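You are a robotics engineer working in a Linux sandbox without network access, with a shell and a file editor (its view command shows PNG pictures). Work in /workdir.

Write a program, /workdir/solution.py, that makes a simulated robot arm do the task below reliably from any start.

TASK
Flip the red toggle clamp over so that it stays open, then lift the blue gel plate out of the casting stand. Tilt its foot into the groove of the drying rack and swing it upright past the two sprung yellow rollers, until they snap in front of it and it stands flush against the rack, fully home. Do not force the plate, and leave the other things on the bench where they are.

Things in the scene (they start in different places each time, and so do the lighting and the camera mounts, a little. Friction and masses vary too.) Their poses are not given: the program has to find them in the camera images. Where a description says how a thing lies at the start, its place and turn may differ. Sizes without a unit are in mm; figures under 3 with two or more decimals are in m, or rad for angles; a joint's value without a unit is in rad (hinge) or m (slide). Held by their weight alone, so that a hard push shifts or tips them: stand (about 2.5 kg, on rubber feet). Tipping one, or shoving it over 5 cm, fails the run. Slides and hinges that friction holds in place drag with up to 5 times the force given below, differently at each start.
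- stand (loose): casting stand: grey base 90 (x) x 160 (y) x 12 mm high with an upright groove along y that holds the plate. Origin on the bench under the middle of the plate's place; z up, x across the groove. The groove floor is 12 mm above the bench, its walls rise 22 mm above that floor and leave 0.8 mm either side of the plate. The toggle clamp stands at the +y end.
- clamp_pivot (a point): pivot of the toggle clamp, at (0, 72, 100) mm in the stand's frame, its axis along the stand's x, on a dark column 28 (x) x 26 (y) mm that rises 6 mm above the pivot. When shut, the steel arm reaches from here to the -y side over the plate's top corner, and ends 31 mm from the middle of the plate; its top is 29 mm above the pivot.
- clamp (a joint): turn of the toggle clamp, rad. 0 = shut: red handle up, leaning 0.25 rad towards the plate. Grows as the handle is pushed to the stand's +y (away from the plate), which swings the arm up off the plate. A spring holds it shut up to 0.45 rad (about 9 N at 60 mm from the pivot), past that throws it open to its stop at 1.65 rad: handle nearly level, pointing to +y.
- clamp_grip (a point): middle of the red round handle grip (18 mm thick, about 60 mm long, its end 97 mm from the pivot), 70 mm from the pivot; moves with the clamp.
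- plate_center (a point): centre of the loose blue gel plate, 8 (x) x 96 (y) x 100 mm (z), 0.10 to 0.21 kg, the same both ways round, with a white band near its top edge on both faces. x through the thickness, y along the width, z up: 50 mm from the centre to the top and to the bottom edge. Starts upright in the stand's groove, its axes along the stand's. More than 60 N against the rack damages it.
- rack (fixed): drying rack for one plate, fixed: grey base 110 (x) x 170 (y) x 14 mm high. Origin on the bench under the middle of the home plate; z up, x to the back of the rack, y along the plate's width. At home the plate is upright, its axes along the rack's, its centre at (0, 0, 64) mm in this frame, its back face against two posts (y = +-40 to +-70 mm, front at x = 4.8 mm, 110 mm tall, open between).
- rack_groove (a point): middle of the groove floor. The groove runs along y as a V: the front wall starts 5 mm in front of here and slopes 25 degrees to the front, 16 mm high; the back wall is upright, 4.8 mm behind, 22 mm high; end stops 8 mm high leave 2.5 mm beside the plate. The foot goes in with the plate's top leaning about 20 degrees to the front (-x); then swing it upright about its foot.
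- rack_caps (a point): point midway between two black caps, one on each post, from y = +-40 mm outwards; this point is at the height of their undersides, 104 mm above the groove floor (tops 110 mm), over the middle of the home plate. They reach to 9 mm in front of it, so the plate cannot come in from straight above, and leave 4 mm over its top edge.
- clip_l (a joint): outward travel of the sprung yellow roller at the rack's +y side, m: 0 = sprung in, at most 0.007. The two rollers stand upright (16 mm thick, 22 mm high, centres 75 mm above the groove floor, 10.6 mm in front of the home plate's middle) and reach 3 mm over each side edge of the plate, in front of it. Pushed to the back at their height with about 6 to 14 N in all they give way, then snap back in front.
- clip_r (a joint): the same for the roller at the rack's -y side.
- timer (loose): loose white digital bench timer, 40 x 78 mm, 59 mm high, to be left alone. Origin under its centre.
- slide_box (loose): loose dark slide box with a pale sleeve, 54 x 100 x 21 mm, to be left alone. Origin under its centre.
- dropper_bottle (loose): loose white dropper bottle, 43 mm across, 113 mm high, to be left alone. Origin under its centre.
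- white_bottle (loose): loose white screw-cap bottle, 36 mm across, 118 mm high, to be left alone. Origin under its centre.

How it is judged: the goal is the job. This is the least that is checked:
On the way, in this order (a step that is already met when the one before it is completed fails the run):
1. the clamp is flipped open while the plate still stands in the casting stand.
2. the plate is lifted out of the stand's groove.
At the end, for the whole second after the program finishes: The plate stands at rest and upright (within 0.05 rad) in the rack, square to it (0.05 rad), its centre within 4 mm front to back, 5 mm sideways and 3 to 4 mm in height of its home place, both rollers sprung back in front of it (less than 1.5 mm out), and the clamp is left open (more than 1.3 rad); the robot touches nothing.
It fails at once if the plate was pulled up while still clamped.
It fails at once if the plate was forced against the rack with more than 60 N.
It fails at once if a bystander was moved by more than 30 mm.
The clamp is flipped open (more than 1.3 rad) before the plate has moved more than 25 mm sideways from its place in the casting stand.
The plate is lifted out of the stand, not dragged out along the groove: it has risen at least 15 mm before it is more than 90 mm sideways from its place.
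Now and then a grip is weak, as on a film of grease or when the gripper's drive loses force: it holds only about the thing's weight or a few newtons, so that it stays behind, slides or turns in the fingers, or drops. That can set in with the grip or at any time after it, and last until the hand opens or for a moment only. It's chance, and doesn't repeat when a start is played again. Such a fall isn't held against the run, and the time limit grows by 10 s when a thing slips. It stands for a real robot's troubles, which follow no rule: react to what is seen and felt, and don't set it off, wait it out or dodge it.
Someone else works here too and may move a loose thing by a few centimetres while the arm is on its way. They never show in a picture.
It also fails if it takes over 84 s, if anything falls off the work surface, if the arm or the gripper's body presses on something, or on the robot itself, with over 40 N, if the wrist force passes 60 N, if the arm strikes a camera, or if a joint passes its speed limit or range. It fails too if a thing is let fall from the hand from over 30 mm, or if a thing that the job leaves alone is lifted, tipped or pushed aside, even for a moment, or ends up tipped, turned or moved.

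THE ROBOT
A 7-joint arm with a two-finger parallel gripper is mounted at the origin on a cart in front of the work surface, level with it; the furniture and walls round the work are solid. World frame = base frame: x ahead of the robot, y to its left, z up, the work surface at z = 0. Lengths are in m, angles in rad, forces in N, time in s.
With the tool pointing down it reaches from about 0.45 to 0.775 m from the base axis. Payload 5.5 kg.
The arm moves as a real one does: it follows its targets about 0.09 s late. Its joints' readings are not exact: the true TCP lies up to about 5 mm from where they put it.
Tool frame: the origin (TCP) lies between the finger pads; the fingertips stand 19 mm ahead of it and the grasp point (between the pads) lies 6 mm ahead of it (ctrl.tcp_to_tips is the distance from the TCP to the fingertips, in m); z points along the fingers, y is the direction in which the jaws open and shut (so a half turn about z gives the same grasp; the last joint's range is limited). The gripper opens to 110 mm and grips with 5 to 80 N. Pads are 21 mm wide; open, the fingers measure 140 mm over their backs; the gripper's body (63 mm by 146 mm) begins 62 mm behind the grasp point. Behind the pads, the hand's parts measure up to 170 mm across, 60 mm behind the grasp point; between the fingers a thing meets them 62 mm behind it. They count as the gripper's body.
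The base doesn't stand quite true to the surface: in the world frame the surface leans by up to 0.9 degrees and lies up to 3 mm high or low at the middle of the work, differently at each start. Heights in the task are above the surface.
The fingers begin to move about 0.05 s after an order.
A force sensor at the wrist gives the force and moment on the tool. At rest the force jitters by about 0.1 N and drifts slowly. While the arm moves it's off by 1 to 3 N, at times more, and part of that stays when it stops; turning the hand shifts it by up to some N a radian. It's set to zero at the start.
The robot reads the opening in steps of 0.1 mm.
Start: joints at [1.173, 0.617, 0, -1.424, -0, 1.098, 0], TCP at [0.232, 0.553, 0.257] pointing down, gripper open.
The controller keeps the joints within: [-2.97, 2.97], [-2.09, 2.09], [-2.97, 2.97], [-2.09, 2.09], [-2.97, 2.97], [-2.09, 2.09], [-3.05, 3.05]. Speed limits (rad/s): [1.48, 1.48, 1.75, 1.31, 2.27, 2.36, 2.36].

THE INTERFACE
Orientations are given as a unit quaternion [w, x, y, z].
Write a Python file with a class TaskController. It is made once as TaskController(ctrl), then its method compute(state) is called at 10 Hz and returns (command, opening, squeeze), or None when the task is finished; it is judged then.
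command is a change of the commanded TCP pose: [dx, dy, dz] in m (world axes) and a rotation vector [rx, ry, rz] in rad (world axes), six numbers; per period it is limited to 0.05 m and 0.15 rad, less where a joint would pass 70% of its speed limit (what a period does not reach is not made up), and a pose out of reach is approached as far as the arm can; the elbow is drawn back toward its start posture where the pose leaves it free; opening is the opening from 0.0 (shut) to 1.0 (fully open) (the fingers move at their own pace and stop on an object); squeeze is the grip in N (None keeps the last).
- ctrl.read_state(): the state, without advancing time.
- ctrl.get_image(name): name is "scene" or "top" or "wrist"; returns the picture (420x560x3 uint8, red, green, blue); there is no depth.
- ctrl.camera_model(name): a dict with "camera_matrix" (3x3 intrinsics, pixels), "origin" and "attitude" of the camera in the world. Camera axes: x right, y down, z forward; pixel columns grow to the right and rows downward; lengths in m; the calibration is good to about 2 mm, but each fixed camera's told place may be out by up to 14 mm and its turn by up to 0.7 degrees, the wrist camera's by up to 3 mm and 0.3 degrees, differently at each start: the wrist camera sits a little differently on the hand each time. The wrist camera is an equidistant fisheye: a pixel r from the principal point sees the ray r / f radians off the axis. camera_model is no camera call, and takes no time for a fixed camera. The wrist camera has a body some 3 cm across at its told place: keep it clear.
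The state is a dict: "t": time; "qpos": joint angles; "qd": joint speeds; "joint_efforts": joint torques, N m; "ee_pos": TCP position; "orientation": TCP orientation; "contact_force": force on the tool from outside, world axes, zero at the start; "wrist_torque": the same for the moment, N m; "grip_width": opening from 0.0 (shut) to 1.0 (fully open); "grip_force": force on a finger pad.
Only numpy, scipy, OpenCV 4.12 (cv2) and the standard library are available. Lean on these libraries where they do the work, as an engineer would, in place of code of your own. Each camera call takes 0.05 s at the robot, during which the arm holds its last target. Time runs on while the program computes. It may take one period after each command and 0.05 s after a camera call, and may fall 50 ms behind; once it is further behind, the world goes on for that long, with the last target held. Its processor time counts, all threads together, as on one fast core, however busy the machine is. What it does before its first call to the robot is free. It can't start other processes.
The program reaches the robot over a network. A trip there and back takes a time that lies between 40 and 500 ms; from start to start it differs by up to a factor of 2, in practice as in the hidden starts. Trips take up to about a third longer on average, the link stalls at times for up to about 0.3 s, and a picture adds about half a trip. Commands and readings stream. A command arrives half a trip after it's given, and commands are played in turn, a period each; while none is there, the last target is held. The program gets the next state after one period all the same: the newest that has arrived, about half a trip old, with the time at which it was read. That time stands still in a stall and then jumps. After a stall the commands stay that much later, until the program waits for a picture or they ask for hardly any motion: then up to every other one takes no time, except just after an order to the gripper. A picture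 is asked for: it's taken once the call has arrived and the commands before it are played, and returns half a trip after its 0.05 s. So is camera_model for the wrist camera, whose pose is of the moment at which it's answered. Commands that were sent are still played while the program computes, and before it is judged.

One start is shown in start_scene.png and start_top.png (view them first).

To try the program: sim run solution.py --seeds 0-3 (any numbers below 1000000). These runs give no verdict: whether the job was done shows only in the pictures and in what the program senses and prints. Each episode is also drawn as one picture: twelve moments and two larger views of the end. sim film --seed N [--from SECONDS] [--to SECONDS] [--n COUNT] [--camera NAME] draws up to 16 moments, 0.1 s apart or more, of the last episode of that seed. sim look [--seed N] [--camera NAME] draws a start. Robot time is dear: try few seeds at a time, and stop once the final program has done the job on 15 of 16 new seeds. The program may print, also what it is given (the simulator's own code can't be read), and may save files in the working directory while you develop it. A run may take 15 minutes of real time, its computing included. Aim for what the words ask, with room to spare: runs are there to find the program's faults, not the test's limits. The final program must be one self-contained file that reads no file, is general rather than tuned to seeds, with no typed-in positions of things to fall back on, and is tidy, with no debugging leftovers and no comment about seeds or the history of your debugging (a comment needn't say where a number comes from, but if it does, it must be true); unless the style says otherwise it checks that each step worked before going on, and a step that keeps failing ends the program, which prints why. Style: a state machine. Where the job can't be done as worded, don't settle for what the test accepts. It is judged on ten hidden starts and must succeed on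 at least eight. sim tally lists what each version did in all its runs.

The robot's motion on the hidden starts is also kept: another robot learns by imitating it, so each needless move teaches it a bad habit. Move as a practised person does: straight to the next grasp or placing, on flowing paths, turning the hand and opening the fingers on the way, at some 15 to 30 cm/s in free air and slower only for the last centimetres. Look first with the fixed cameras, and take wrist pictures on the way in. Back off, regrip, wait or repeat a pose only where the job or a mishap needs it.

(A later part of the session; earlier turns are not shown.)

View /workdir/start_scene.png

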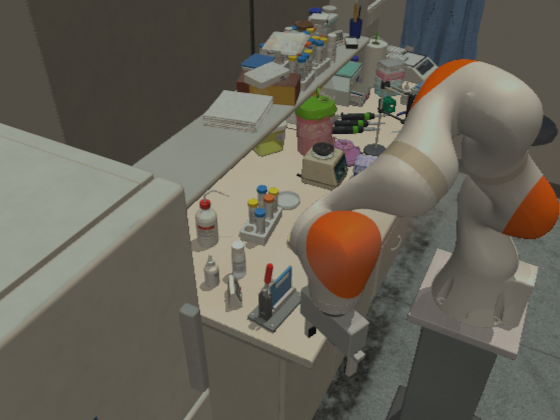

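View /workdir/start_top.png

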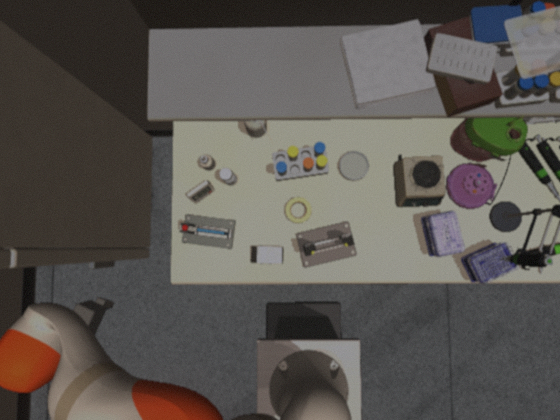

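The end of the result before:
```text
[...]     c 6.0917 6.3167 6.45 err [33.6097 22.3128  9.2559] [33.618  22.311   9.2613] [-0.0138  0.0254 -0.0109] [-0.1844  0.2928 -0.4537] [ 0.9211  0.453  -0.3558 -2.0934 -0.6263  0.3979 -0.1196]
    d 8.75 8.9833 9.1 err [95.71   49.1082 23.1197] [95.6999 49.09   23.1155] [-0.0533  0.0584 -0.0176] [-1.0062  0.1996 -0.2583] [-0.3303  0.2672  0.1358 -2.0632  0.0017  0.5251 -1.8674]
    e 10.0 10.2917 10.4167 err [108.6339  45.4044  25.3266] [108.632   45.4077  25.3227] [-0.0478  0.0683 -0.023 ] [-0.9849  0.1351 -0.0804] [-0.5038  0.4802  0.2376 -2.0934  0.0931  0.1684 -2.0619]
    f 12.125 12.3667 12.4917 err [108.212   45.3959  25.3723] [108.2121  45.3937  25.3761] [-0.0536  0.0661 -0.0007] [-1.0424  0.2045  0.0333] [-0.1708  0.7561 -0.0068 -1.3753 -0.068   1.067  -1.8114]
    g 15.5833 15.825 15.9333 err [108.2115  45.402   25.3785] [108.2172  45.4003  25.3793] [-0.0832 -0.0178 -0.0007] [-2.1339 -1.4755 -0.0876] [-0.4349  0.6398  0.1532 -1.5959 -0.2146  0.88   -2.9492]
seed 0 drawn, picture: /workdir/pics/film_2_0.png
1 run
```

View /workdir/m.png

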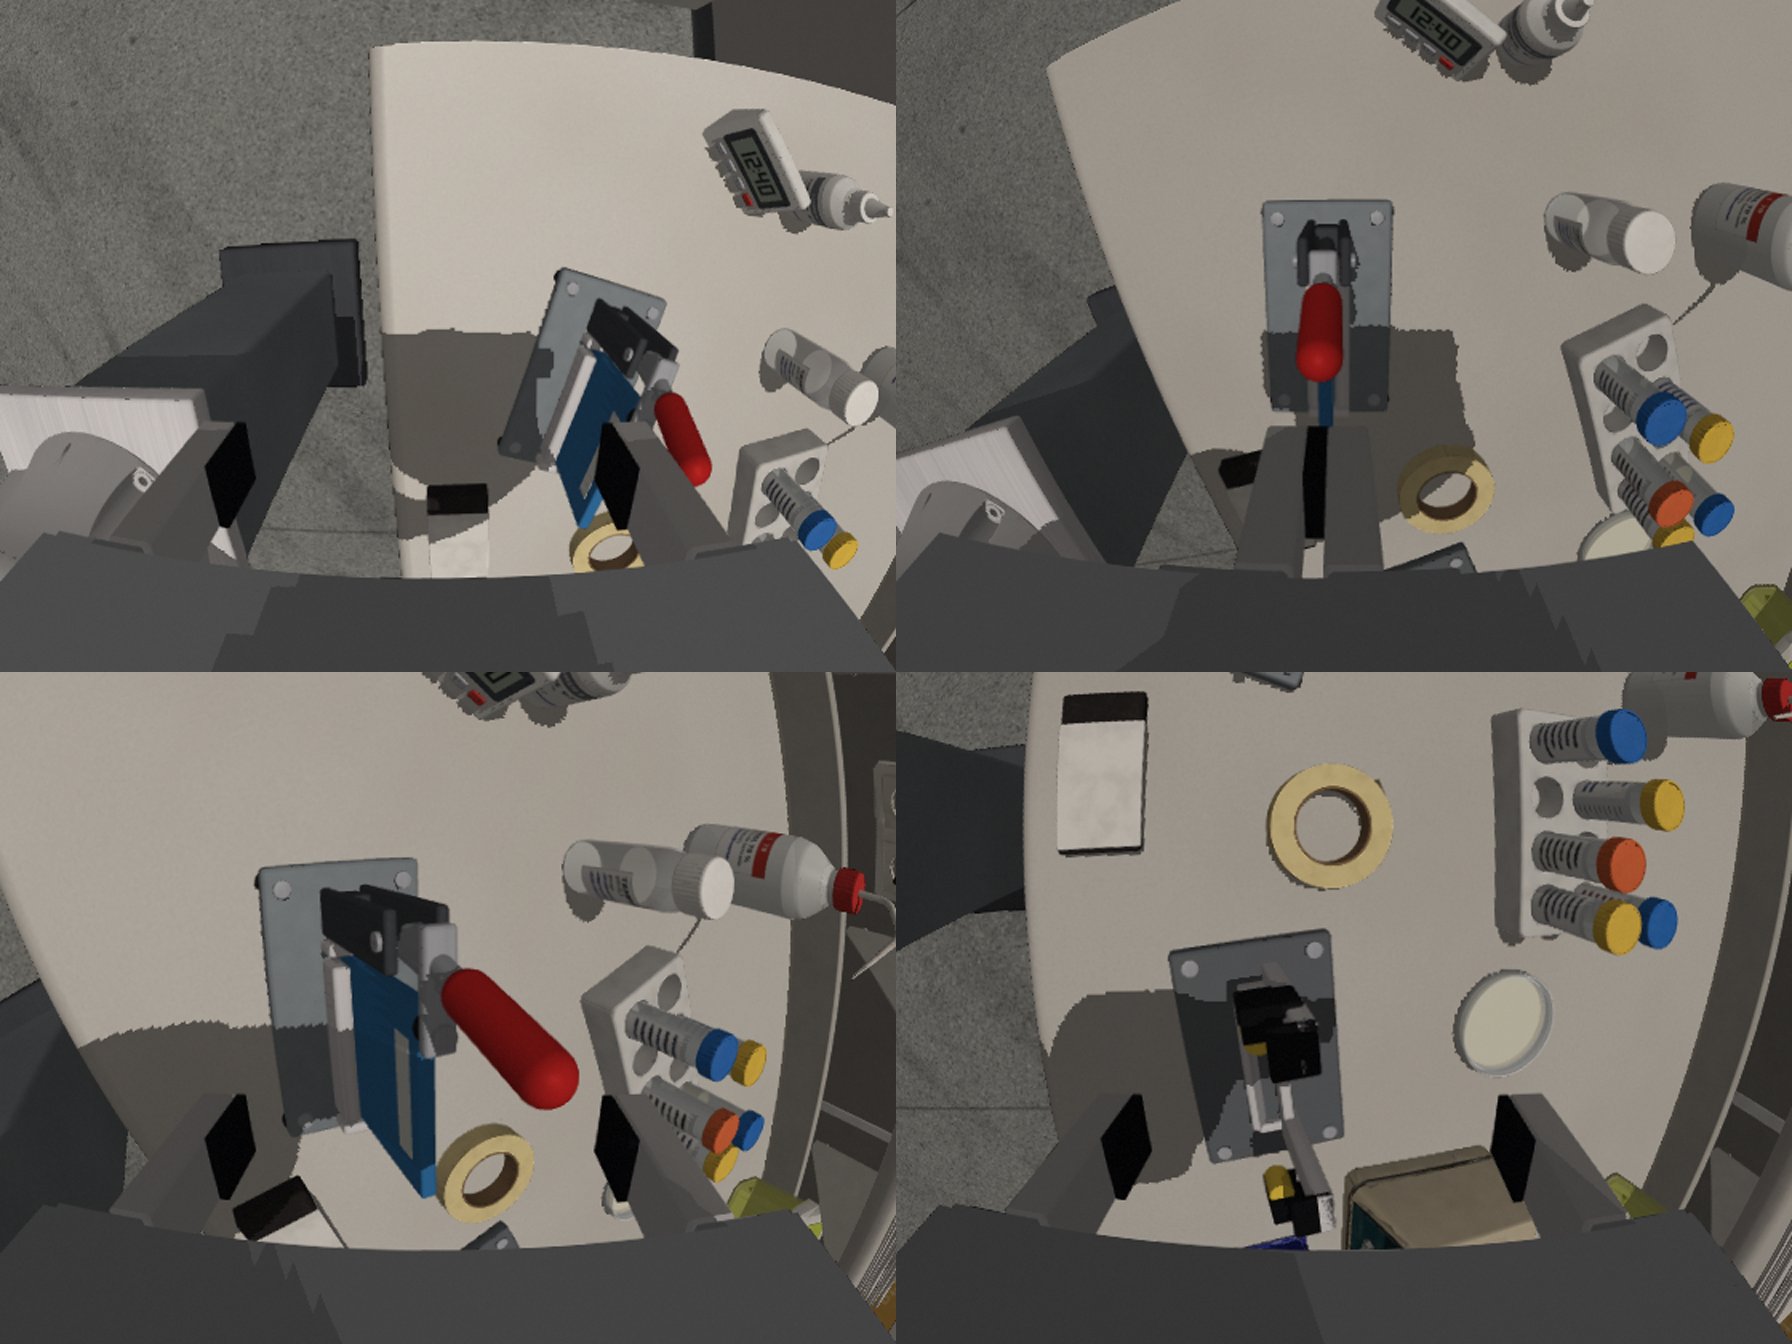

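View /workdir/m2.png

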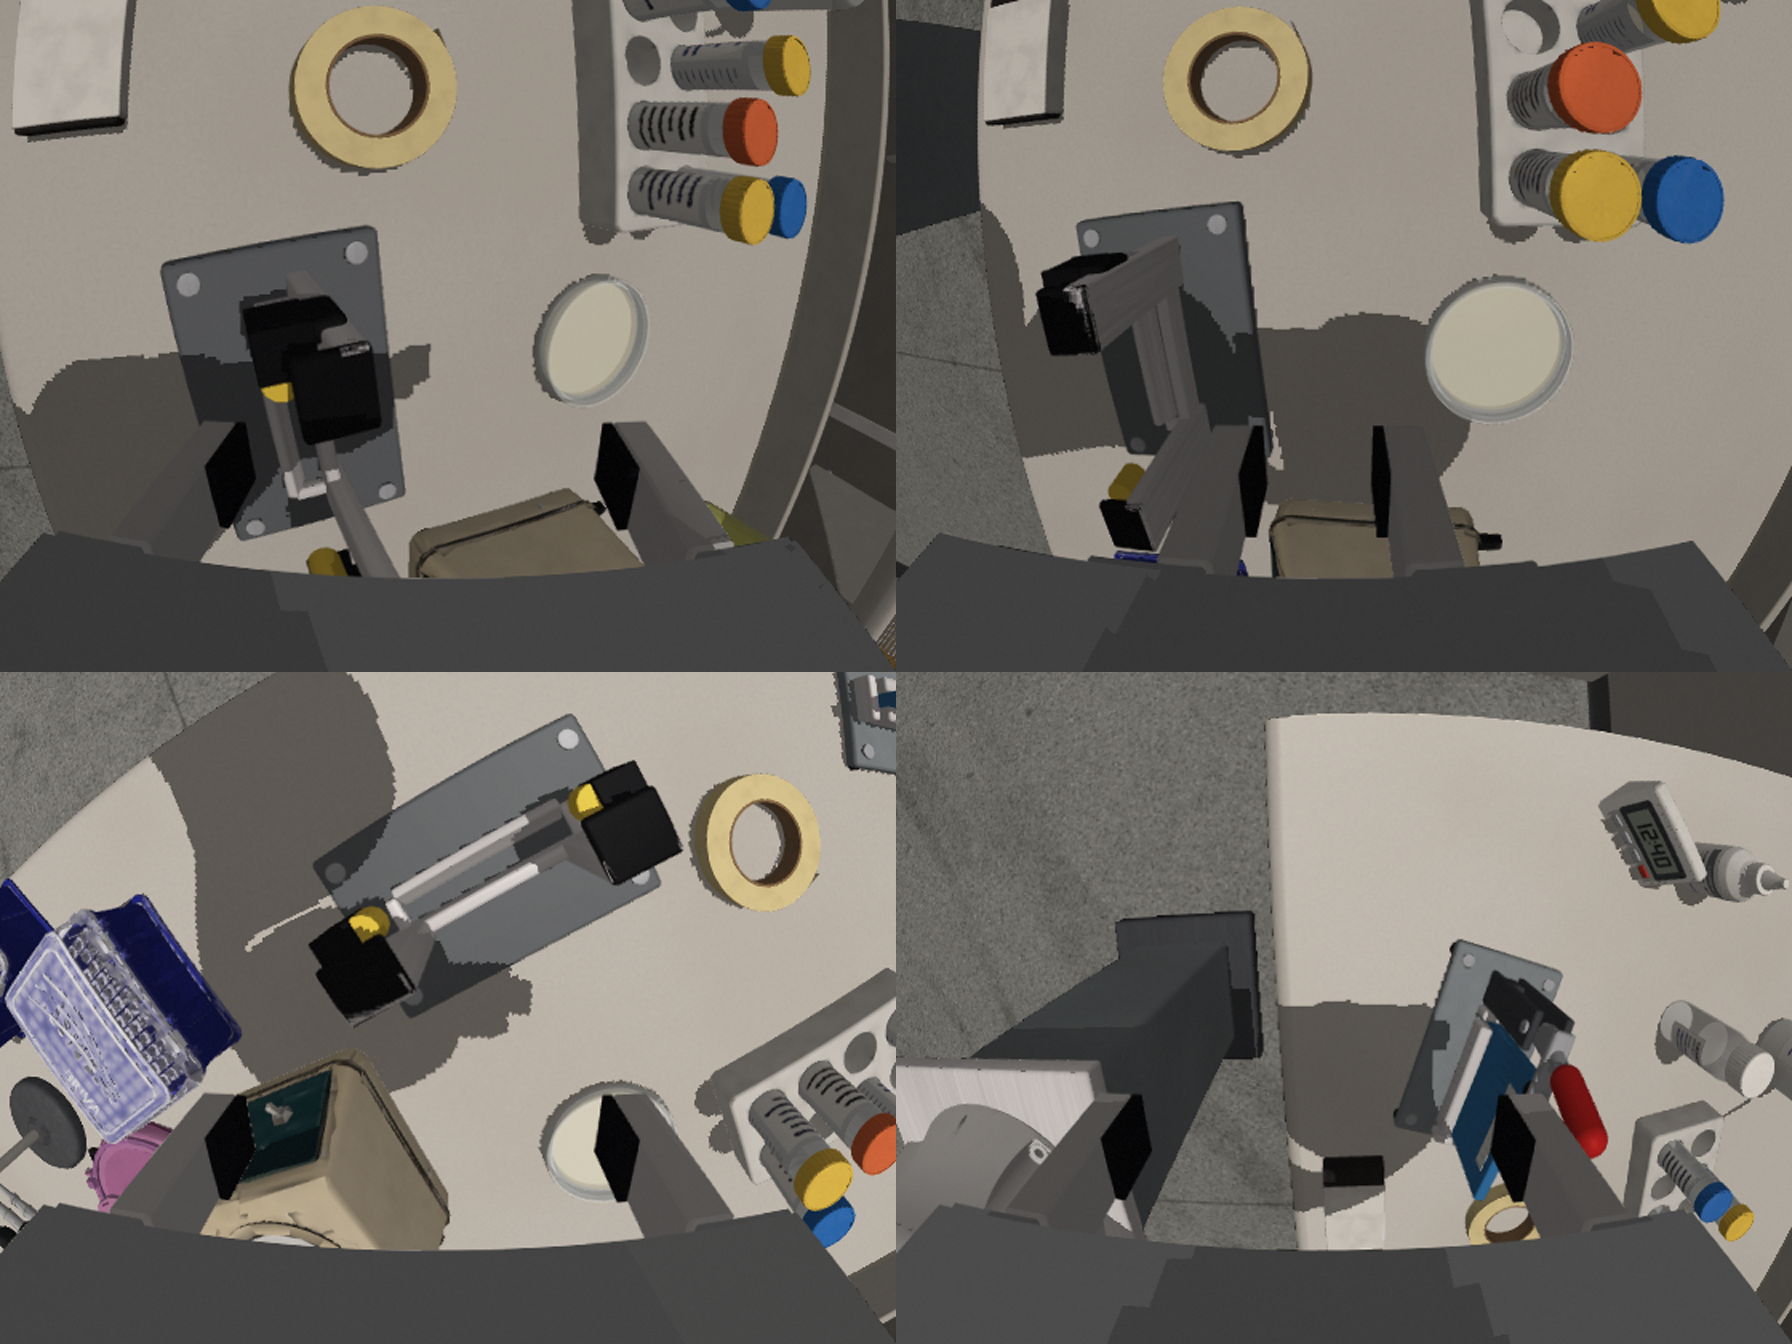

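```bash
cd /workdir; cat > dev/z.py <<'E'
import cv2,numpy as np
def crop(n,x,y,w=200,h=230,k=4.4):
    im=cv2.imread(f'data/p1_{n}.png')[y:y+h,x:x+w]
    im=(255*(im/255.)**0.55).astype(np.uint8)
    return cv2.resize(im,None,fx=k,fy=k,interpolation=cv2.INTER_CUBIC)
cv2.imwrite('m.png',np.vstack([np.hstack([crop('c',150,105),crop('b',170,110)]),np.hstack([crop('a',280,150),crop('d',130,140)])]))
cv2.imwrite('m2.png',np.vstack([np.hstack([crop('e',80,130),crop('f',70,120)]),np.hstack([crop('g',180,10),crop('g',250,10)])]))
E
python3 dev/z.py
```

View /workdir/m.png

View /workdir/m2.png

View /workdir/pics/film_2_0.png

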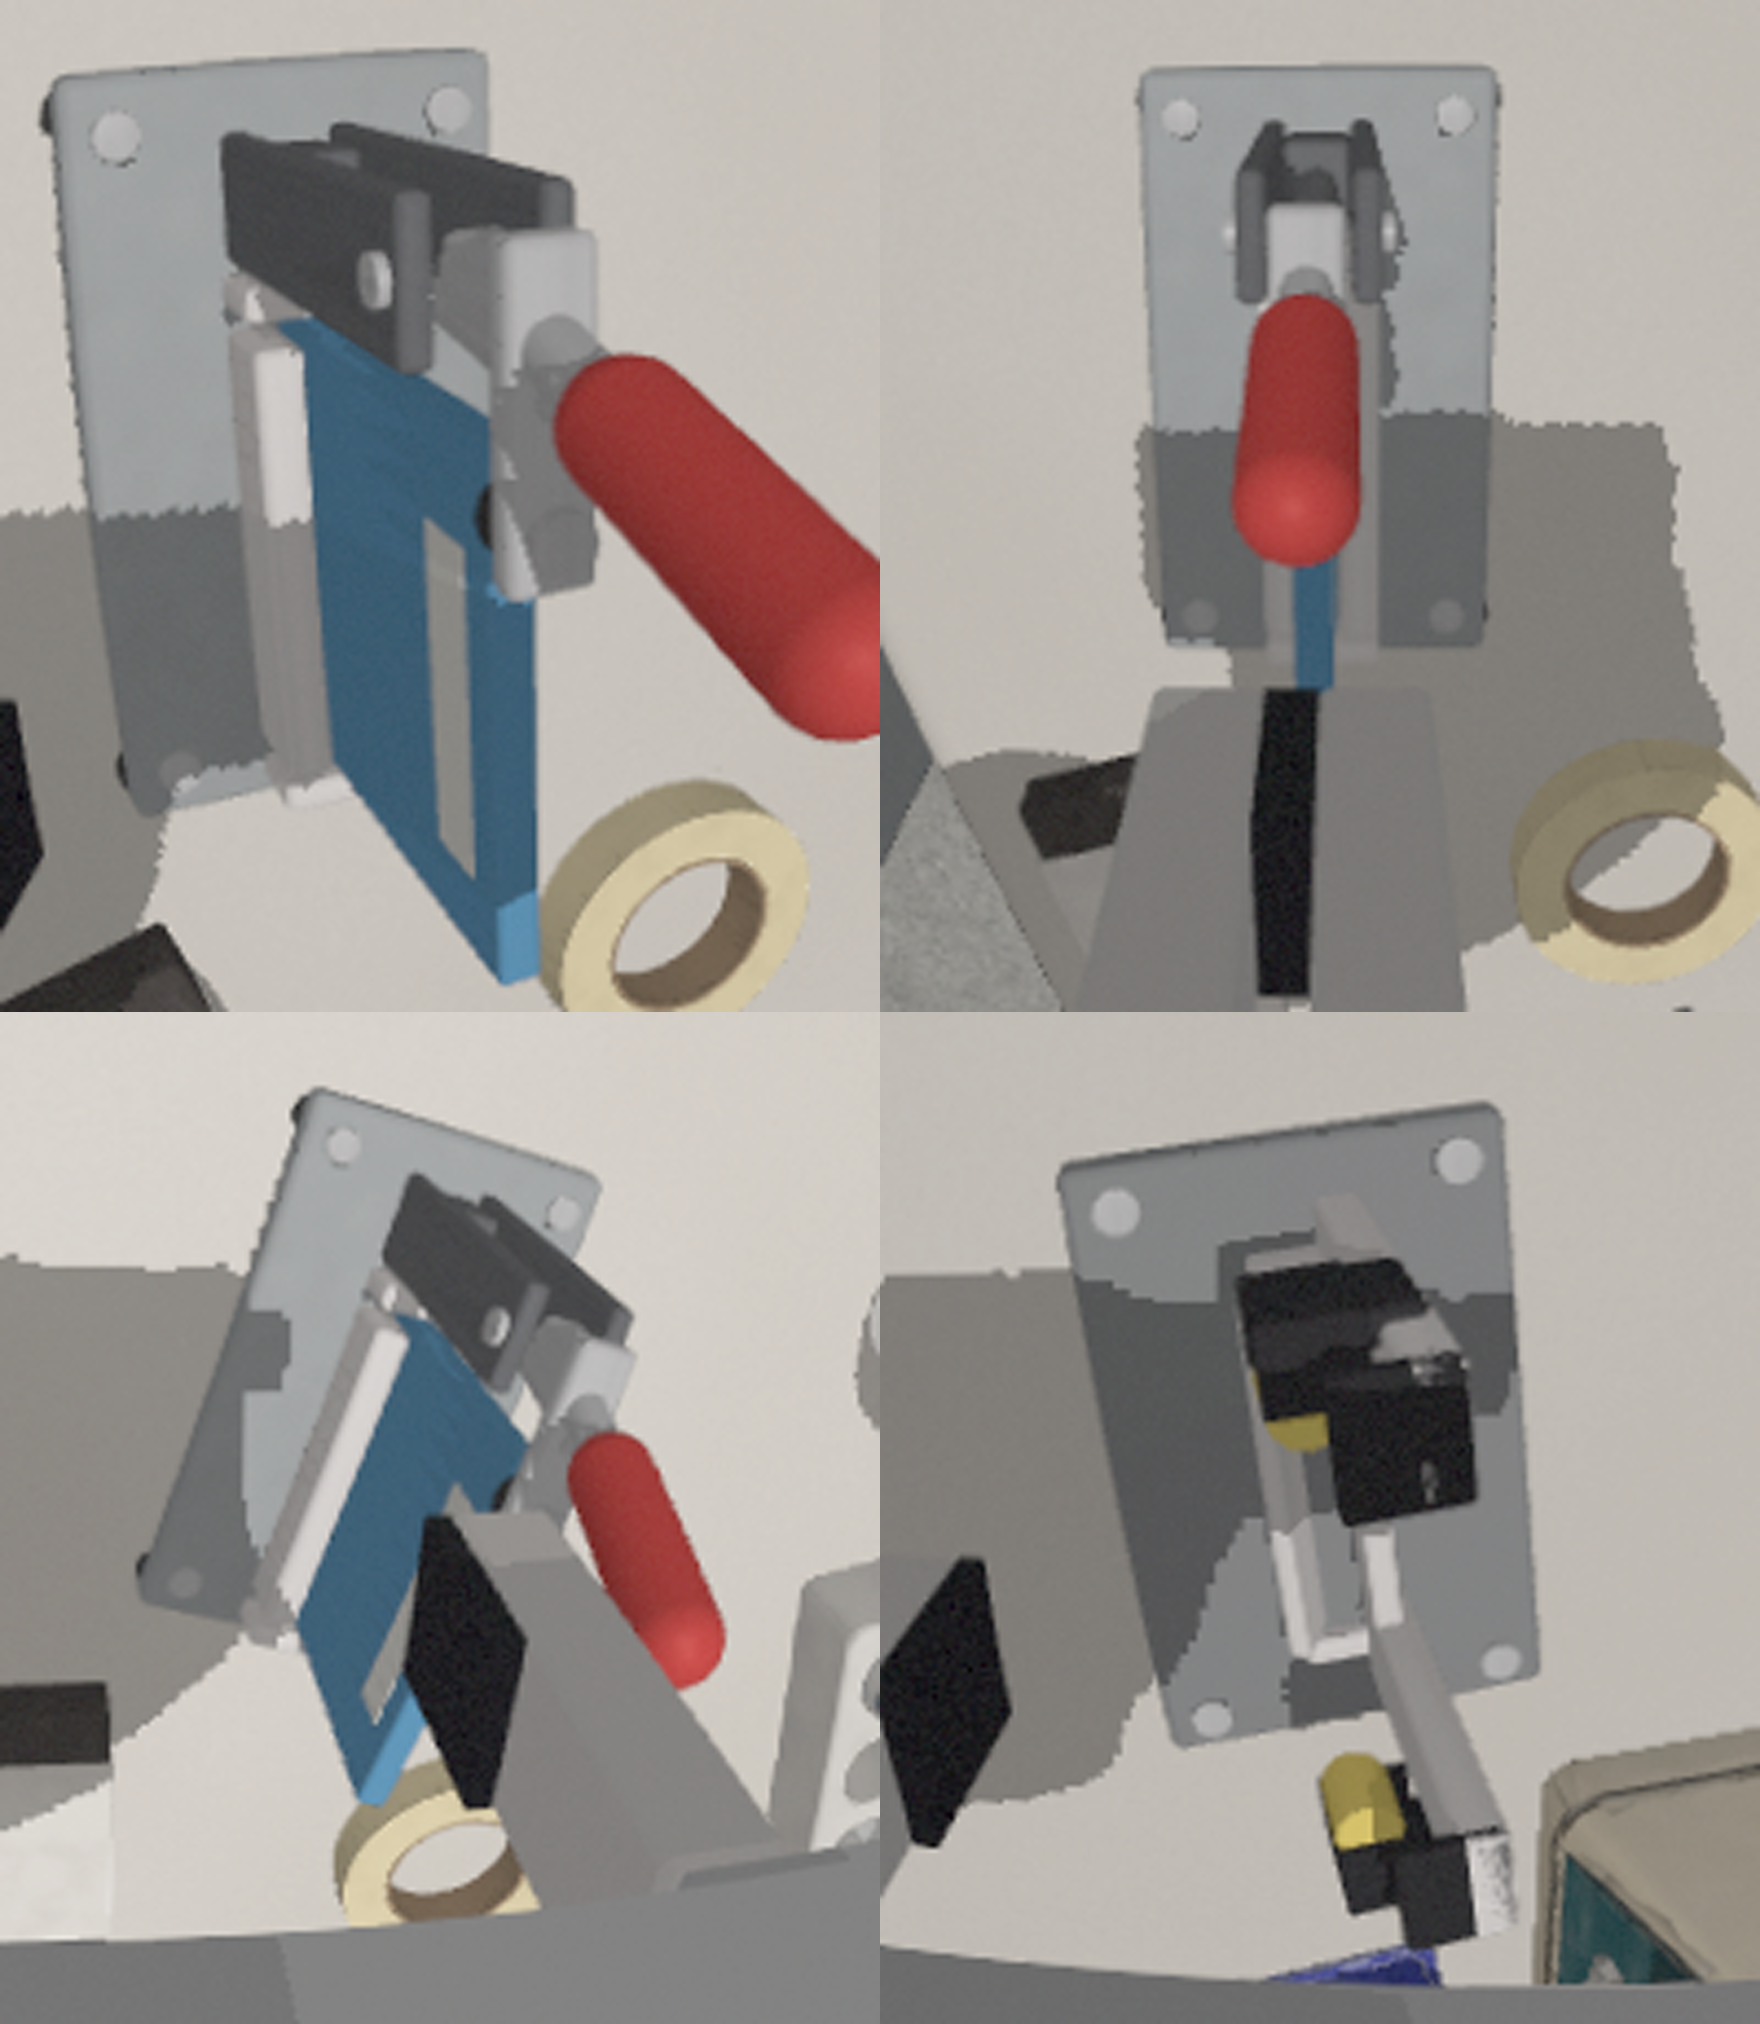

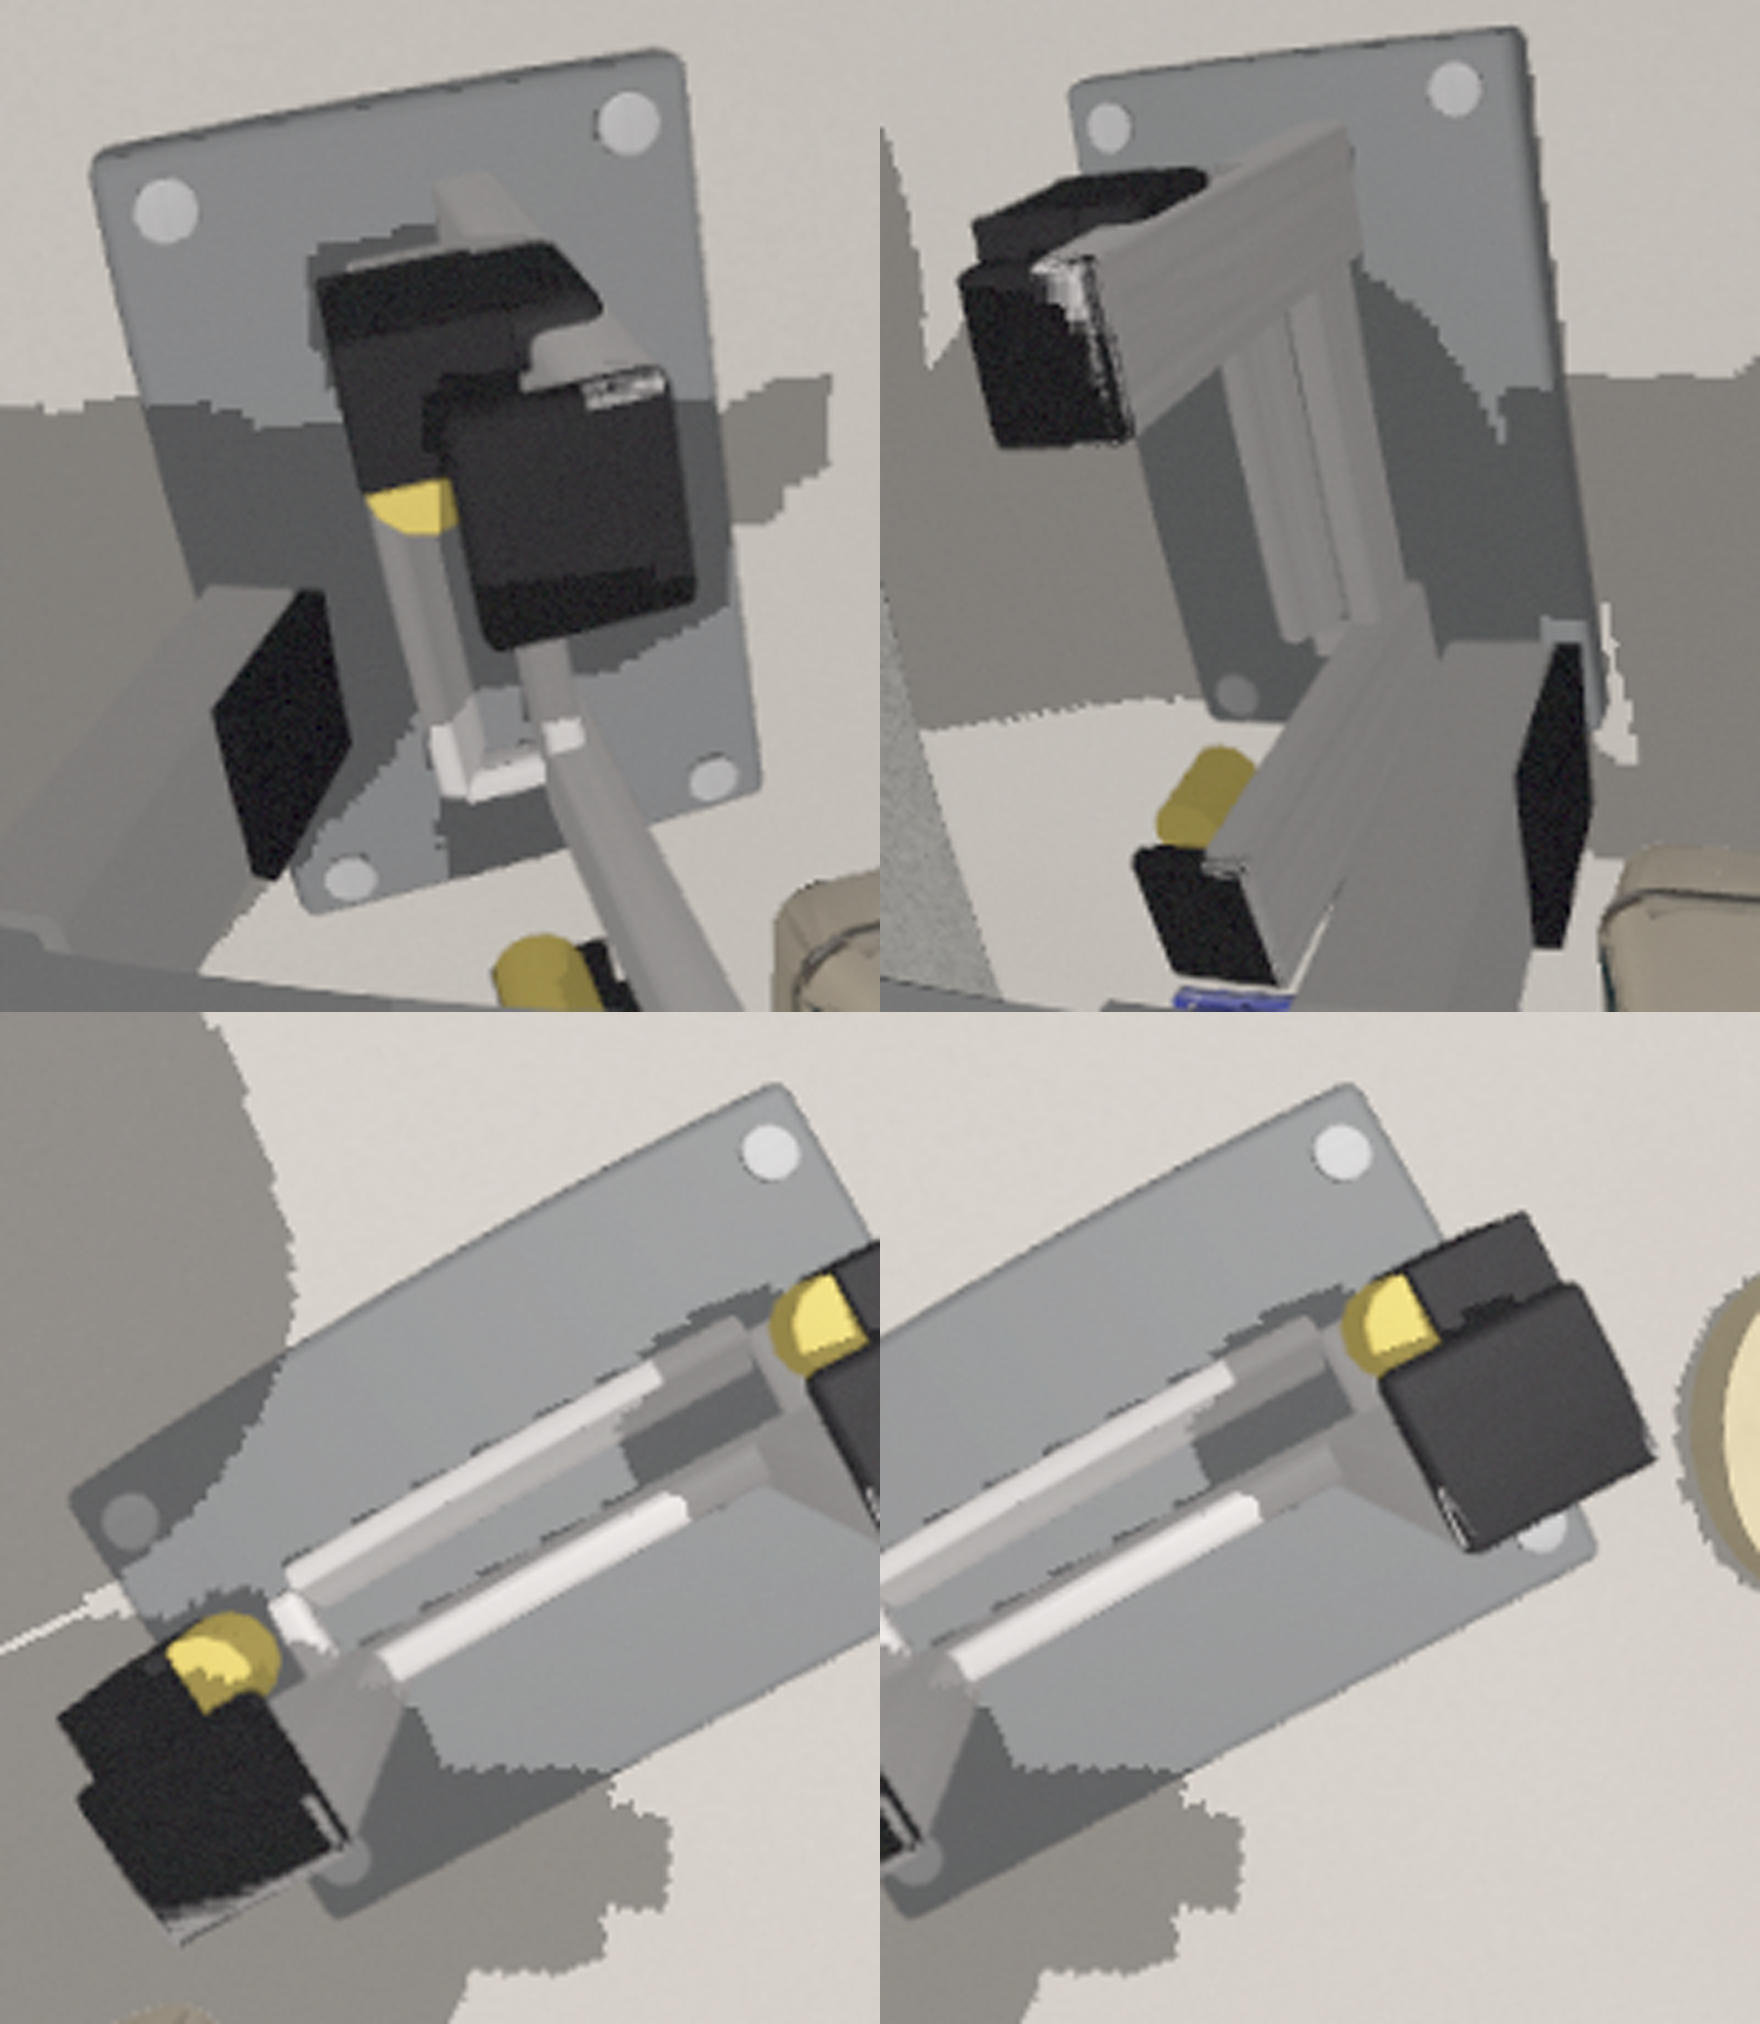

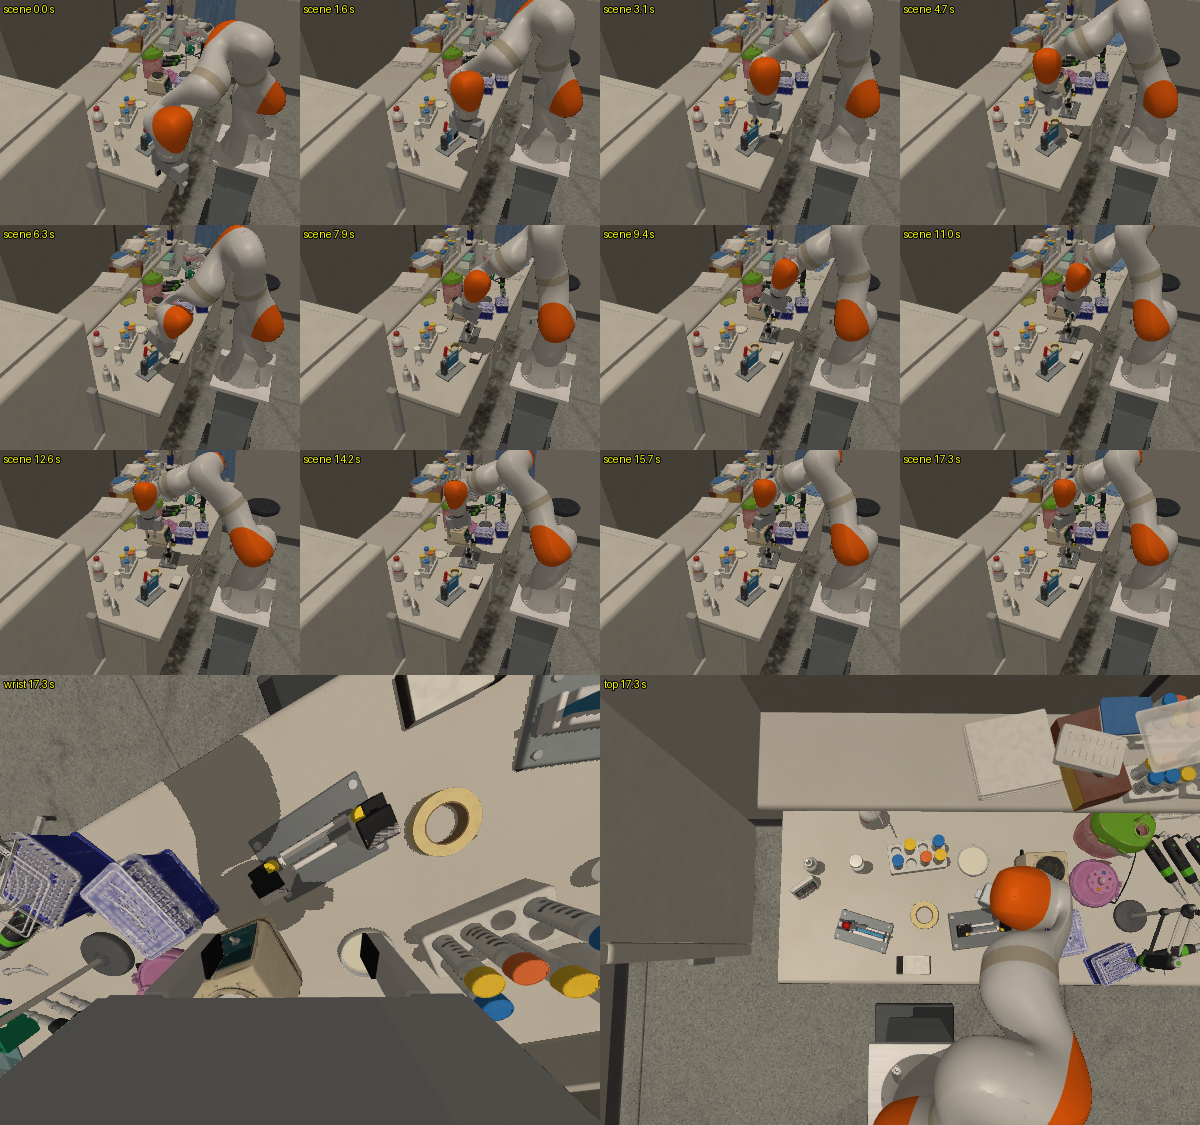

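```bash
cd /workdir; cat > dev/tri.py <<'E'
import pickle,numpy as np
from scipy.spatial.transform import Rotation as Rot
np.set_printoptions(precision=1,suppress=True)
def R_(q): return Rot.from_quat(np.roll(q,-1))
shots,log=pickle.load(open('data/p1.pk','rb')); S={s[0]:s for s in shots}
off={'c':(150,105,0,0),'b':(170,110,880,0),'a':(280,150,0,1012),'d':(130,140,880,1012),'e':(80,130,0,0),'f':(70,120,880,0),'g':(180,10,0,1012),'G':(250,10,880,1012)}
def ray(n,X,Y):
    x0,y0,a,b=off[n]; m=S[n.lower()][2]; K=m['camera_matrix']
    d=np.array([x0+(X-a+.5)/4.4-.5-K[0,2],y0+(Y-b+.5)/4.4-.5-K[1,2]])/K[0,0]; r=np.hypot(*d)
    return m['origin'],R_(m['attitude']).apply(np.r_[d/r*np.sin(r),np.cos(r)])
def tri(*obs):
    A=0;b=0;L=[ray(*o) for o in obs]
    for o,d in L: P=np.eye(3)-np.outer(d,d); A=A+P;b=b+P@o
    p=np.linalg.solve(A,b); return p*1e3,np.array([np.linalg.norm(np.cross(p-o,d))*1e3 for o,d in L])
def frame(sc,z):
    sc=np.array(sc); c=sc.mean(0); x=sc[1]+sc[3]-sc[0]-sc[2]; y=sc[0]+sc[1]-sc[2]-sc[3]; x/=np.linalg.norm(x); zz=np.cross(x,y); zz/=np.linalg.norm(zz); R=np.c_[x,np.cross(zz,x),zz]
    print('frame',c,np.degrees(Rot.from_matrix(R).as_rotvec())); return lambda p:(p-c)@R+[0,0,z]
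sc=[tri(('d',1115,1212),('e',166,211),('f',1108,127),('g',771,1152)),tri(('d',1459,1161),('e',628,123),('f',1454,89)),tri(('d',1213,1719),('e',351,878),('f',1236,695),('g',130,1521)),tri(('d',1501,1661),('e',714,778),('g',343,1858))]
for s in sc: print(s)
f=frame([s[0] for s in sc],14.5)
for s in sc: print(f(s[0]))
for n,o in dict(c00=[('d',1057,1166),('e',88,152),('f',1066,82),('g',783,1078)],c10=[('d',1500,1098),('e',682,42),('f',1522,24),('G',1600,1556)],c01=[('d',1176,1751),('e',305,918),('g',65,1495)],c11=[('d',1542,1676),('e',765,790),('g',337,1922)],
  cap_bi=[('d',1478,1499),('e',697,600),('f',1132,438),('G',1470,1555)],cap_fi=[('d',1342,1527),('e',490,655),('f',1000,448),('G',1380,1378)],cap_bo=[('d',1468,1352),('e',667,366),('f',1095,256),('G',1658,1460)],cap_fo=[('f',960,275),('G',1578,1282)],
  hous_fo=[('f',972,220),('G',1526,1211)],hous_fi=[('d',1264,1423),('e',365,495),('G',1405,1274)],hous_fo_low=[('d',1237,1276),('e',316,278),('f',1062,178)],hous_bo_low=[('d',1398,1259),('e',550,240),('f',1206,168)],post_bo=[('e',487,170),('f',1345,120),('d',1358,1193)],
  farcap_bo=[('f',1280,988),('g',178,1945)],farcap_fo=[('f',1176,972),('g',77,1797),('d',1410,1947)]).items():
    p,e=tri(*o); print(n,f(p),e)
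sc=[tri(('c',116,138),('b',1180,118),('a',343,1145)),tri(('c',447,110),('b',1454,115),('a',564,1212)),tri(('c',180,772),('b',1199,615),('a',184,1582))]
for s in sc: print(s)
sc=[s[0] for s in sc]; sc.append(sc[1]+sc[2]-sc[0])
f=frame(sc,12.5)
for s in sc: print(f(s))
for n,o in dict(c00=[('c',52,74),('b',1140,67),('a',313,1085)],c10=[('c',487,46),('b',1497,65),('a',604,1182)],c01=[('c',140,818),('b',1168,648),('a',135,1600)],ball=[('b',1297,502),('a',683,1648),('c',838,655)],ptop=[('c',503,985),('a',362,1803)],col=[('c',398,190),('b',1238,170),('a',532,1280)],col2=[('c',400,374),('b',1238,303),('a',497,1392)],wall=[('c',252,345),('a',385,1322)],band=[('c',476,880),('a',378,1725)],band2=[('c',440,838),('a',362,1692)]).items():
    p,e=tri(*o); print(n,f(p),e)
for n in 'abcdefg':
    _,im,m,a,b=S[n]; R=R_(b['orientation']); print(n,R.inv().apply(m['origin']-b['ee_pos'])*1e3,np.round(np.degrees((R.inv()*R_(m['attitude'])).as_euler('zyx'))*100),b['grip_width']*110)
T=np.array([l[0]['t'] for l in log]);print(np.round(np.diff(T)*1e3)[:60])
for l in log[:26]: print(round(l[0]['t'],3),l[0]['ee_pos']*1e3,l[1]*1e3,l[0]['contact_force'])
print([(round(l[0]['t'],2),round(l[0]['grip_width']*110,1)) for l in log[22:45]])
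E
python3 dev/tri.py
```

```text
(array([438.3, -98.7,  21.5]), array([0.3, 0.6, 0.8, 0.7]))
(array([521. , -86. ,  19.4]), array([0.5, 0.3, 0.4]))
(array([ 462.2, -244.1,   20.8]), array([0.2, 0.9, 0.8, 0.9]))
(array([ 543.5, -229. ,   23.6]), array([0.3, 0.5, 0.2]))
frame [ 491.2 -164.5   21.3] [-0.7 -0.3  9.6]
[-41.2  73.6  15.7]
[42.4 72.4 13.3]
[-42.  -73.6  13.3]
[ 40.8 -72.4  15.7]
c00 [-53.6  85.3  10.7] [0.7 0.5 1.2 0.4]
c10 [56.4 84.6  6.1] [0.7 0.5 1.  0.7]
c01 [-54.5 -80.9  14.8] [0.4 1.1 0.9]
c11 [ 52.7 -81.7  14.1] [0.4 0.7 0.3]
cap_bi [ 17.5  38.2 119.7] [0.2 0.7 0.9 0.9]
cap_fi [ -7.8  38.2 120.6] [0.3 0.7 1.4 1. ]
cap_bo [ 18.   67.1 119.4] [0.4 0.8 1.2 0.7]
cap_fo [ -6.6  66.6 122.3] [1.1 1.1]
hous_fo [-16.7  71.4 103.4] [0.9 0.9]
hous_fi [-17.6  52.8 101.9] [0.2 0.4 0.6]
hous_fo_low [-17.8  71.5  71.3] [0.6 0.6 0.6]
hous_bo_low [14.8 70.6 73.8] [0.5 0.7 0.6]
post_bo [16.4 68.  11.8] [1.  0.4 0.9]
farcap_bo [ 16.5 -69.4 121.6] [0.9 0.9]
farcap_fo [ -7.8 -70.8 118.9] [1.  0.9 0.1]
(array([462.4, 253.4,  20.4]), array([1.8, 1.1, 2.5]))
(array([528.3, 235.5,  19. ]), array([2. , 1. , 2.7]))
(array([426.5, 123.1,  20.5]), array([2. , 1. , 2.1]))
frame [477.4 179.3  19.7] [  0.2   1.2 -15.2]
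[-34.   67.6  12.5]
[34.3 67.6 12.5]
[-34.3 -67.6  12.5]
[ 34.  -67.6  12.5]
c00 [-44.6  80.1   5.1] [1.5 1.  2. ]
c10 [45.4 79.6  8.5] [1.7 0.6 1.9]
c01 [-44.2 -80.8   5.9] [1.8 1.  2.2]
ball [ -2.3  30.4 185.2] [0.8 2.5 2.2]
ptop [-13.1 -51.2 126.6] [1. 1.]
col [-14.2  66.  103.1] [1.3 1.3 2.1]
col2 [-14.8  41.3 106.3] [2.4 1.4 2.7]
wall [-27.   39.4  68.1] [1.5 1.5]
band [-15.2 -33.1 121.8] [0.6 0.6]
band2 [-15.1 -33.7 108.2] [0.3 0.3]
a [ -81.2   -6.9 -119. ] [-8999.  1843.     3.] 110.00497737556559
b [ -81.2   -6.9 -119. ] [-8999.  1843.     3.] 0.4151131221719457
c [ -81.2   -6.9 -119. ] [-8999.  1843.     3.] 110.00497737556559
d [ -81.2   -6.9 -119. ] [-8999.  1843.     3.] 110.00497737556559
e [ -81.2   -6.9 -119. ] [-8999.  1843.     3.] 110.00497737556559
f [ -81.2   -6.9 -119. ] [-8999.  1843.     3.] 32.93230769230769
g [ -81.2   -6.9 -119. ] [-8999.  1842.     3.] 110.00497737556559
[267. 100. 100. 100.  92. 108. 100. 100. 100. 100. 100. 100. 100. 100.
 108. 100.  92. 100. 108.  83. 108. 100. 100. 475. 100.  92. 100. 108.
  92. 100. 100. 100. 100. 108.  92. 458. 100. 108.  92. 100. 100. 100.
 100. 100. 100. 108.  92. 100. 108.  92. 100. 100. 467.  92. 100. 100.
 100. 100. 100. 100.]
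0.0 [232.4 553.2 256.5] [232.4 553.2 256.5] [0. 0. 0.]
0.267 [232.4 553.1 256.5] [233.4 551.  256.6] [-0.  -0.1 -0. ]
0.367 [232.6 552.8 256.5] [236.1 544.8 256.7] [-0.5  0.7  0. ]
0.467 [233.5 550.5 256.5] [240.4 535.1 256.8] [-0.8  1.1 -0.4]
0.567 [236.1 544.7 256.6] [246.1 522.2 257.1] [-0.5  1.6 -1.1]
0.658 [239.9 536.2 256.8] [252.9 506.7 257.4] [-0.9  1.4 -0. ]
0.767 [245.9 522.7 257.1] [260.7 488.9 257.7] [-1.8  0.7  1. ]
0.867 [252.7 507.5 257.4] [269.4 469.3 258.1] [-0.8  0.3 -0.7]
0.967 [260.5 489.9 257.7] [278.6 448.4 258.4] [-1.4  0.  -0.9]
1.067 [269.  470.6 258.1] [288.2 426.7 258.8] [-0.7  1.6 -0.1]
1.167 [278.2 449.8 258.5] [298.  404.4 259.3] [-0.2  0.3 -0.7]
1.267 [287.8 428.2 258.9] [307.7 382.2 259.7] [-0.9  0.5 -0.2]
1.367 [297.6 406.  259.3] [317.3 360.4 260.1] [-0.7  1.8 -0.8]
1.467 [307.3 383.8 259.7] [326.6 339.5 260.5] [-0.4  0.  -0.3]
1.567 [316.9 362.1 260.1] [335.2 319.9 260.8] [-1.2  0.  -0.1]
1.675 [326.8 339.5 260.5] [343.  302.2 261.1] [-0.7 -0.6 -0.1]
1.775 [335.4 320.  260.8] [349.8 286.6 261.4] [-0.9  0.7 -0.4]
1.867 [342.5 303.8 261.1] [355.5 273.8 261.7] [-0.1 -0.5 -0.2]
1.967 [349.3 288.1 261.4] [359.8 264.  261.8] [ 0.2 -1.1 -0.2]
2.075 [355.4 274.2 261.7] [362.5 257.9 262. ] [-0.6 -0.7 -0.3]
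2.158 [359.1 266.  261.9] [363.5 255.7 262. ] [-0.6 -0.6 -0.3]
2.267 [362.1 258.9 262. ] [363.5 255.7 262. ] [-0.7 -0.7  0.3]
2.367 [363.3 256.2 262. ] [363.5 255.7 262. ] [-0.8 -0.5 -0.6]
2.467 [363.5 255.7 262. ] [363.5 255.7 262. ] [-0.8  0.2 -0.3]
2.942 [363.5 255.7 262. ] [367.6 253.6 261.8] [-0.7  0.1 -0.3]
3.042 [364.2 255.3 262. ] [378.6 248.1 261.4] [-1.6  0.7  0.2]
[(2.37, 110.0), (2.47, 110.0), (2.94, 110.0), (3.04, 105.2), (3.13, 74.6), (3.23, 33.9), (3.34, 4.2), (3.43, 0.6), (3.53, 0.4), (3.63, 0.4), (3.73, 0.4), (3.83, 0.4), (3.94, 0.4), (4.03, 0.4), (4.49, 0.4), (4.59, 0.4), (4.7, 0.4), (4.79, 0.4), (4.89, 0.4), (4.99, 0.4), (5.09, 0.4), (5.19, 0.4), (5.29, 0.4)]
```

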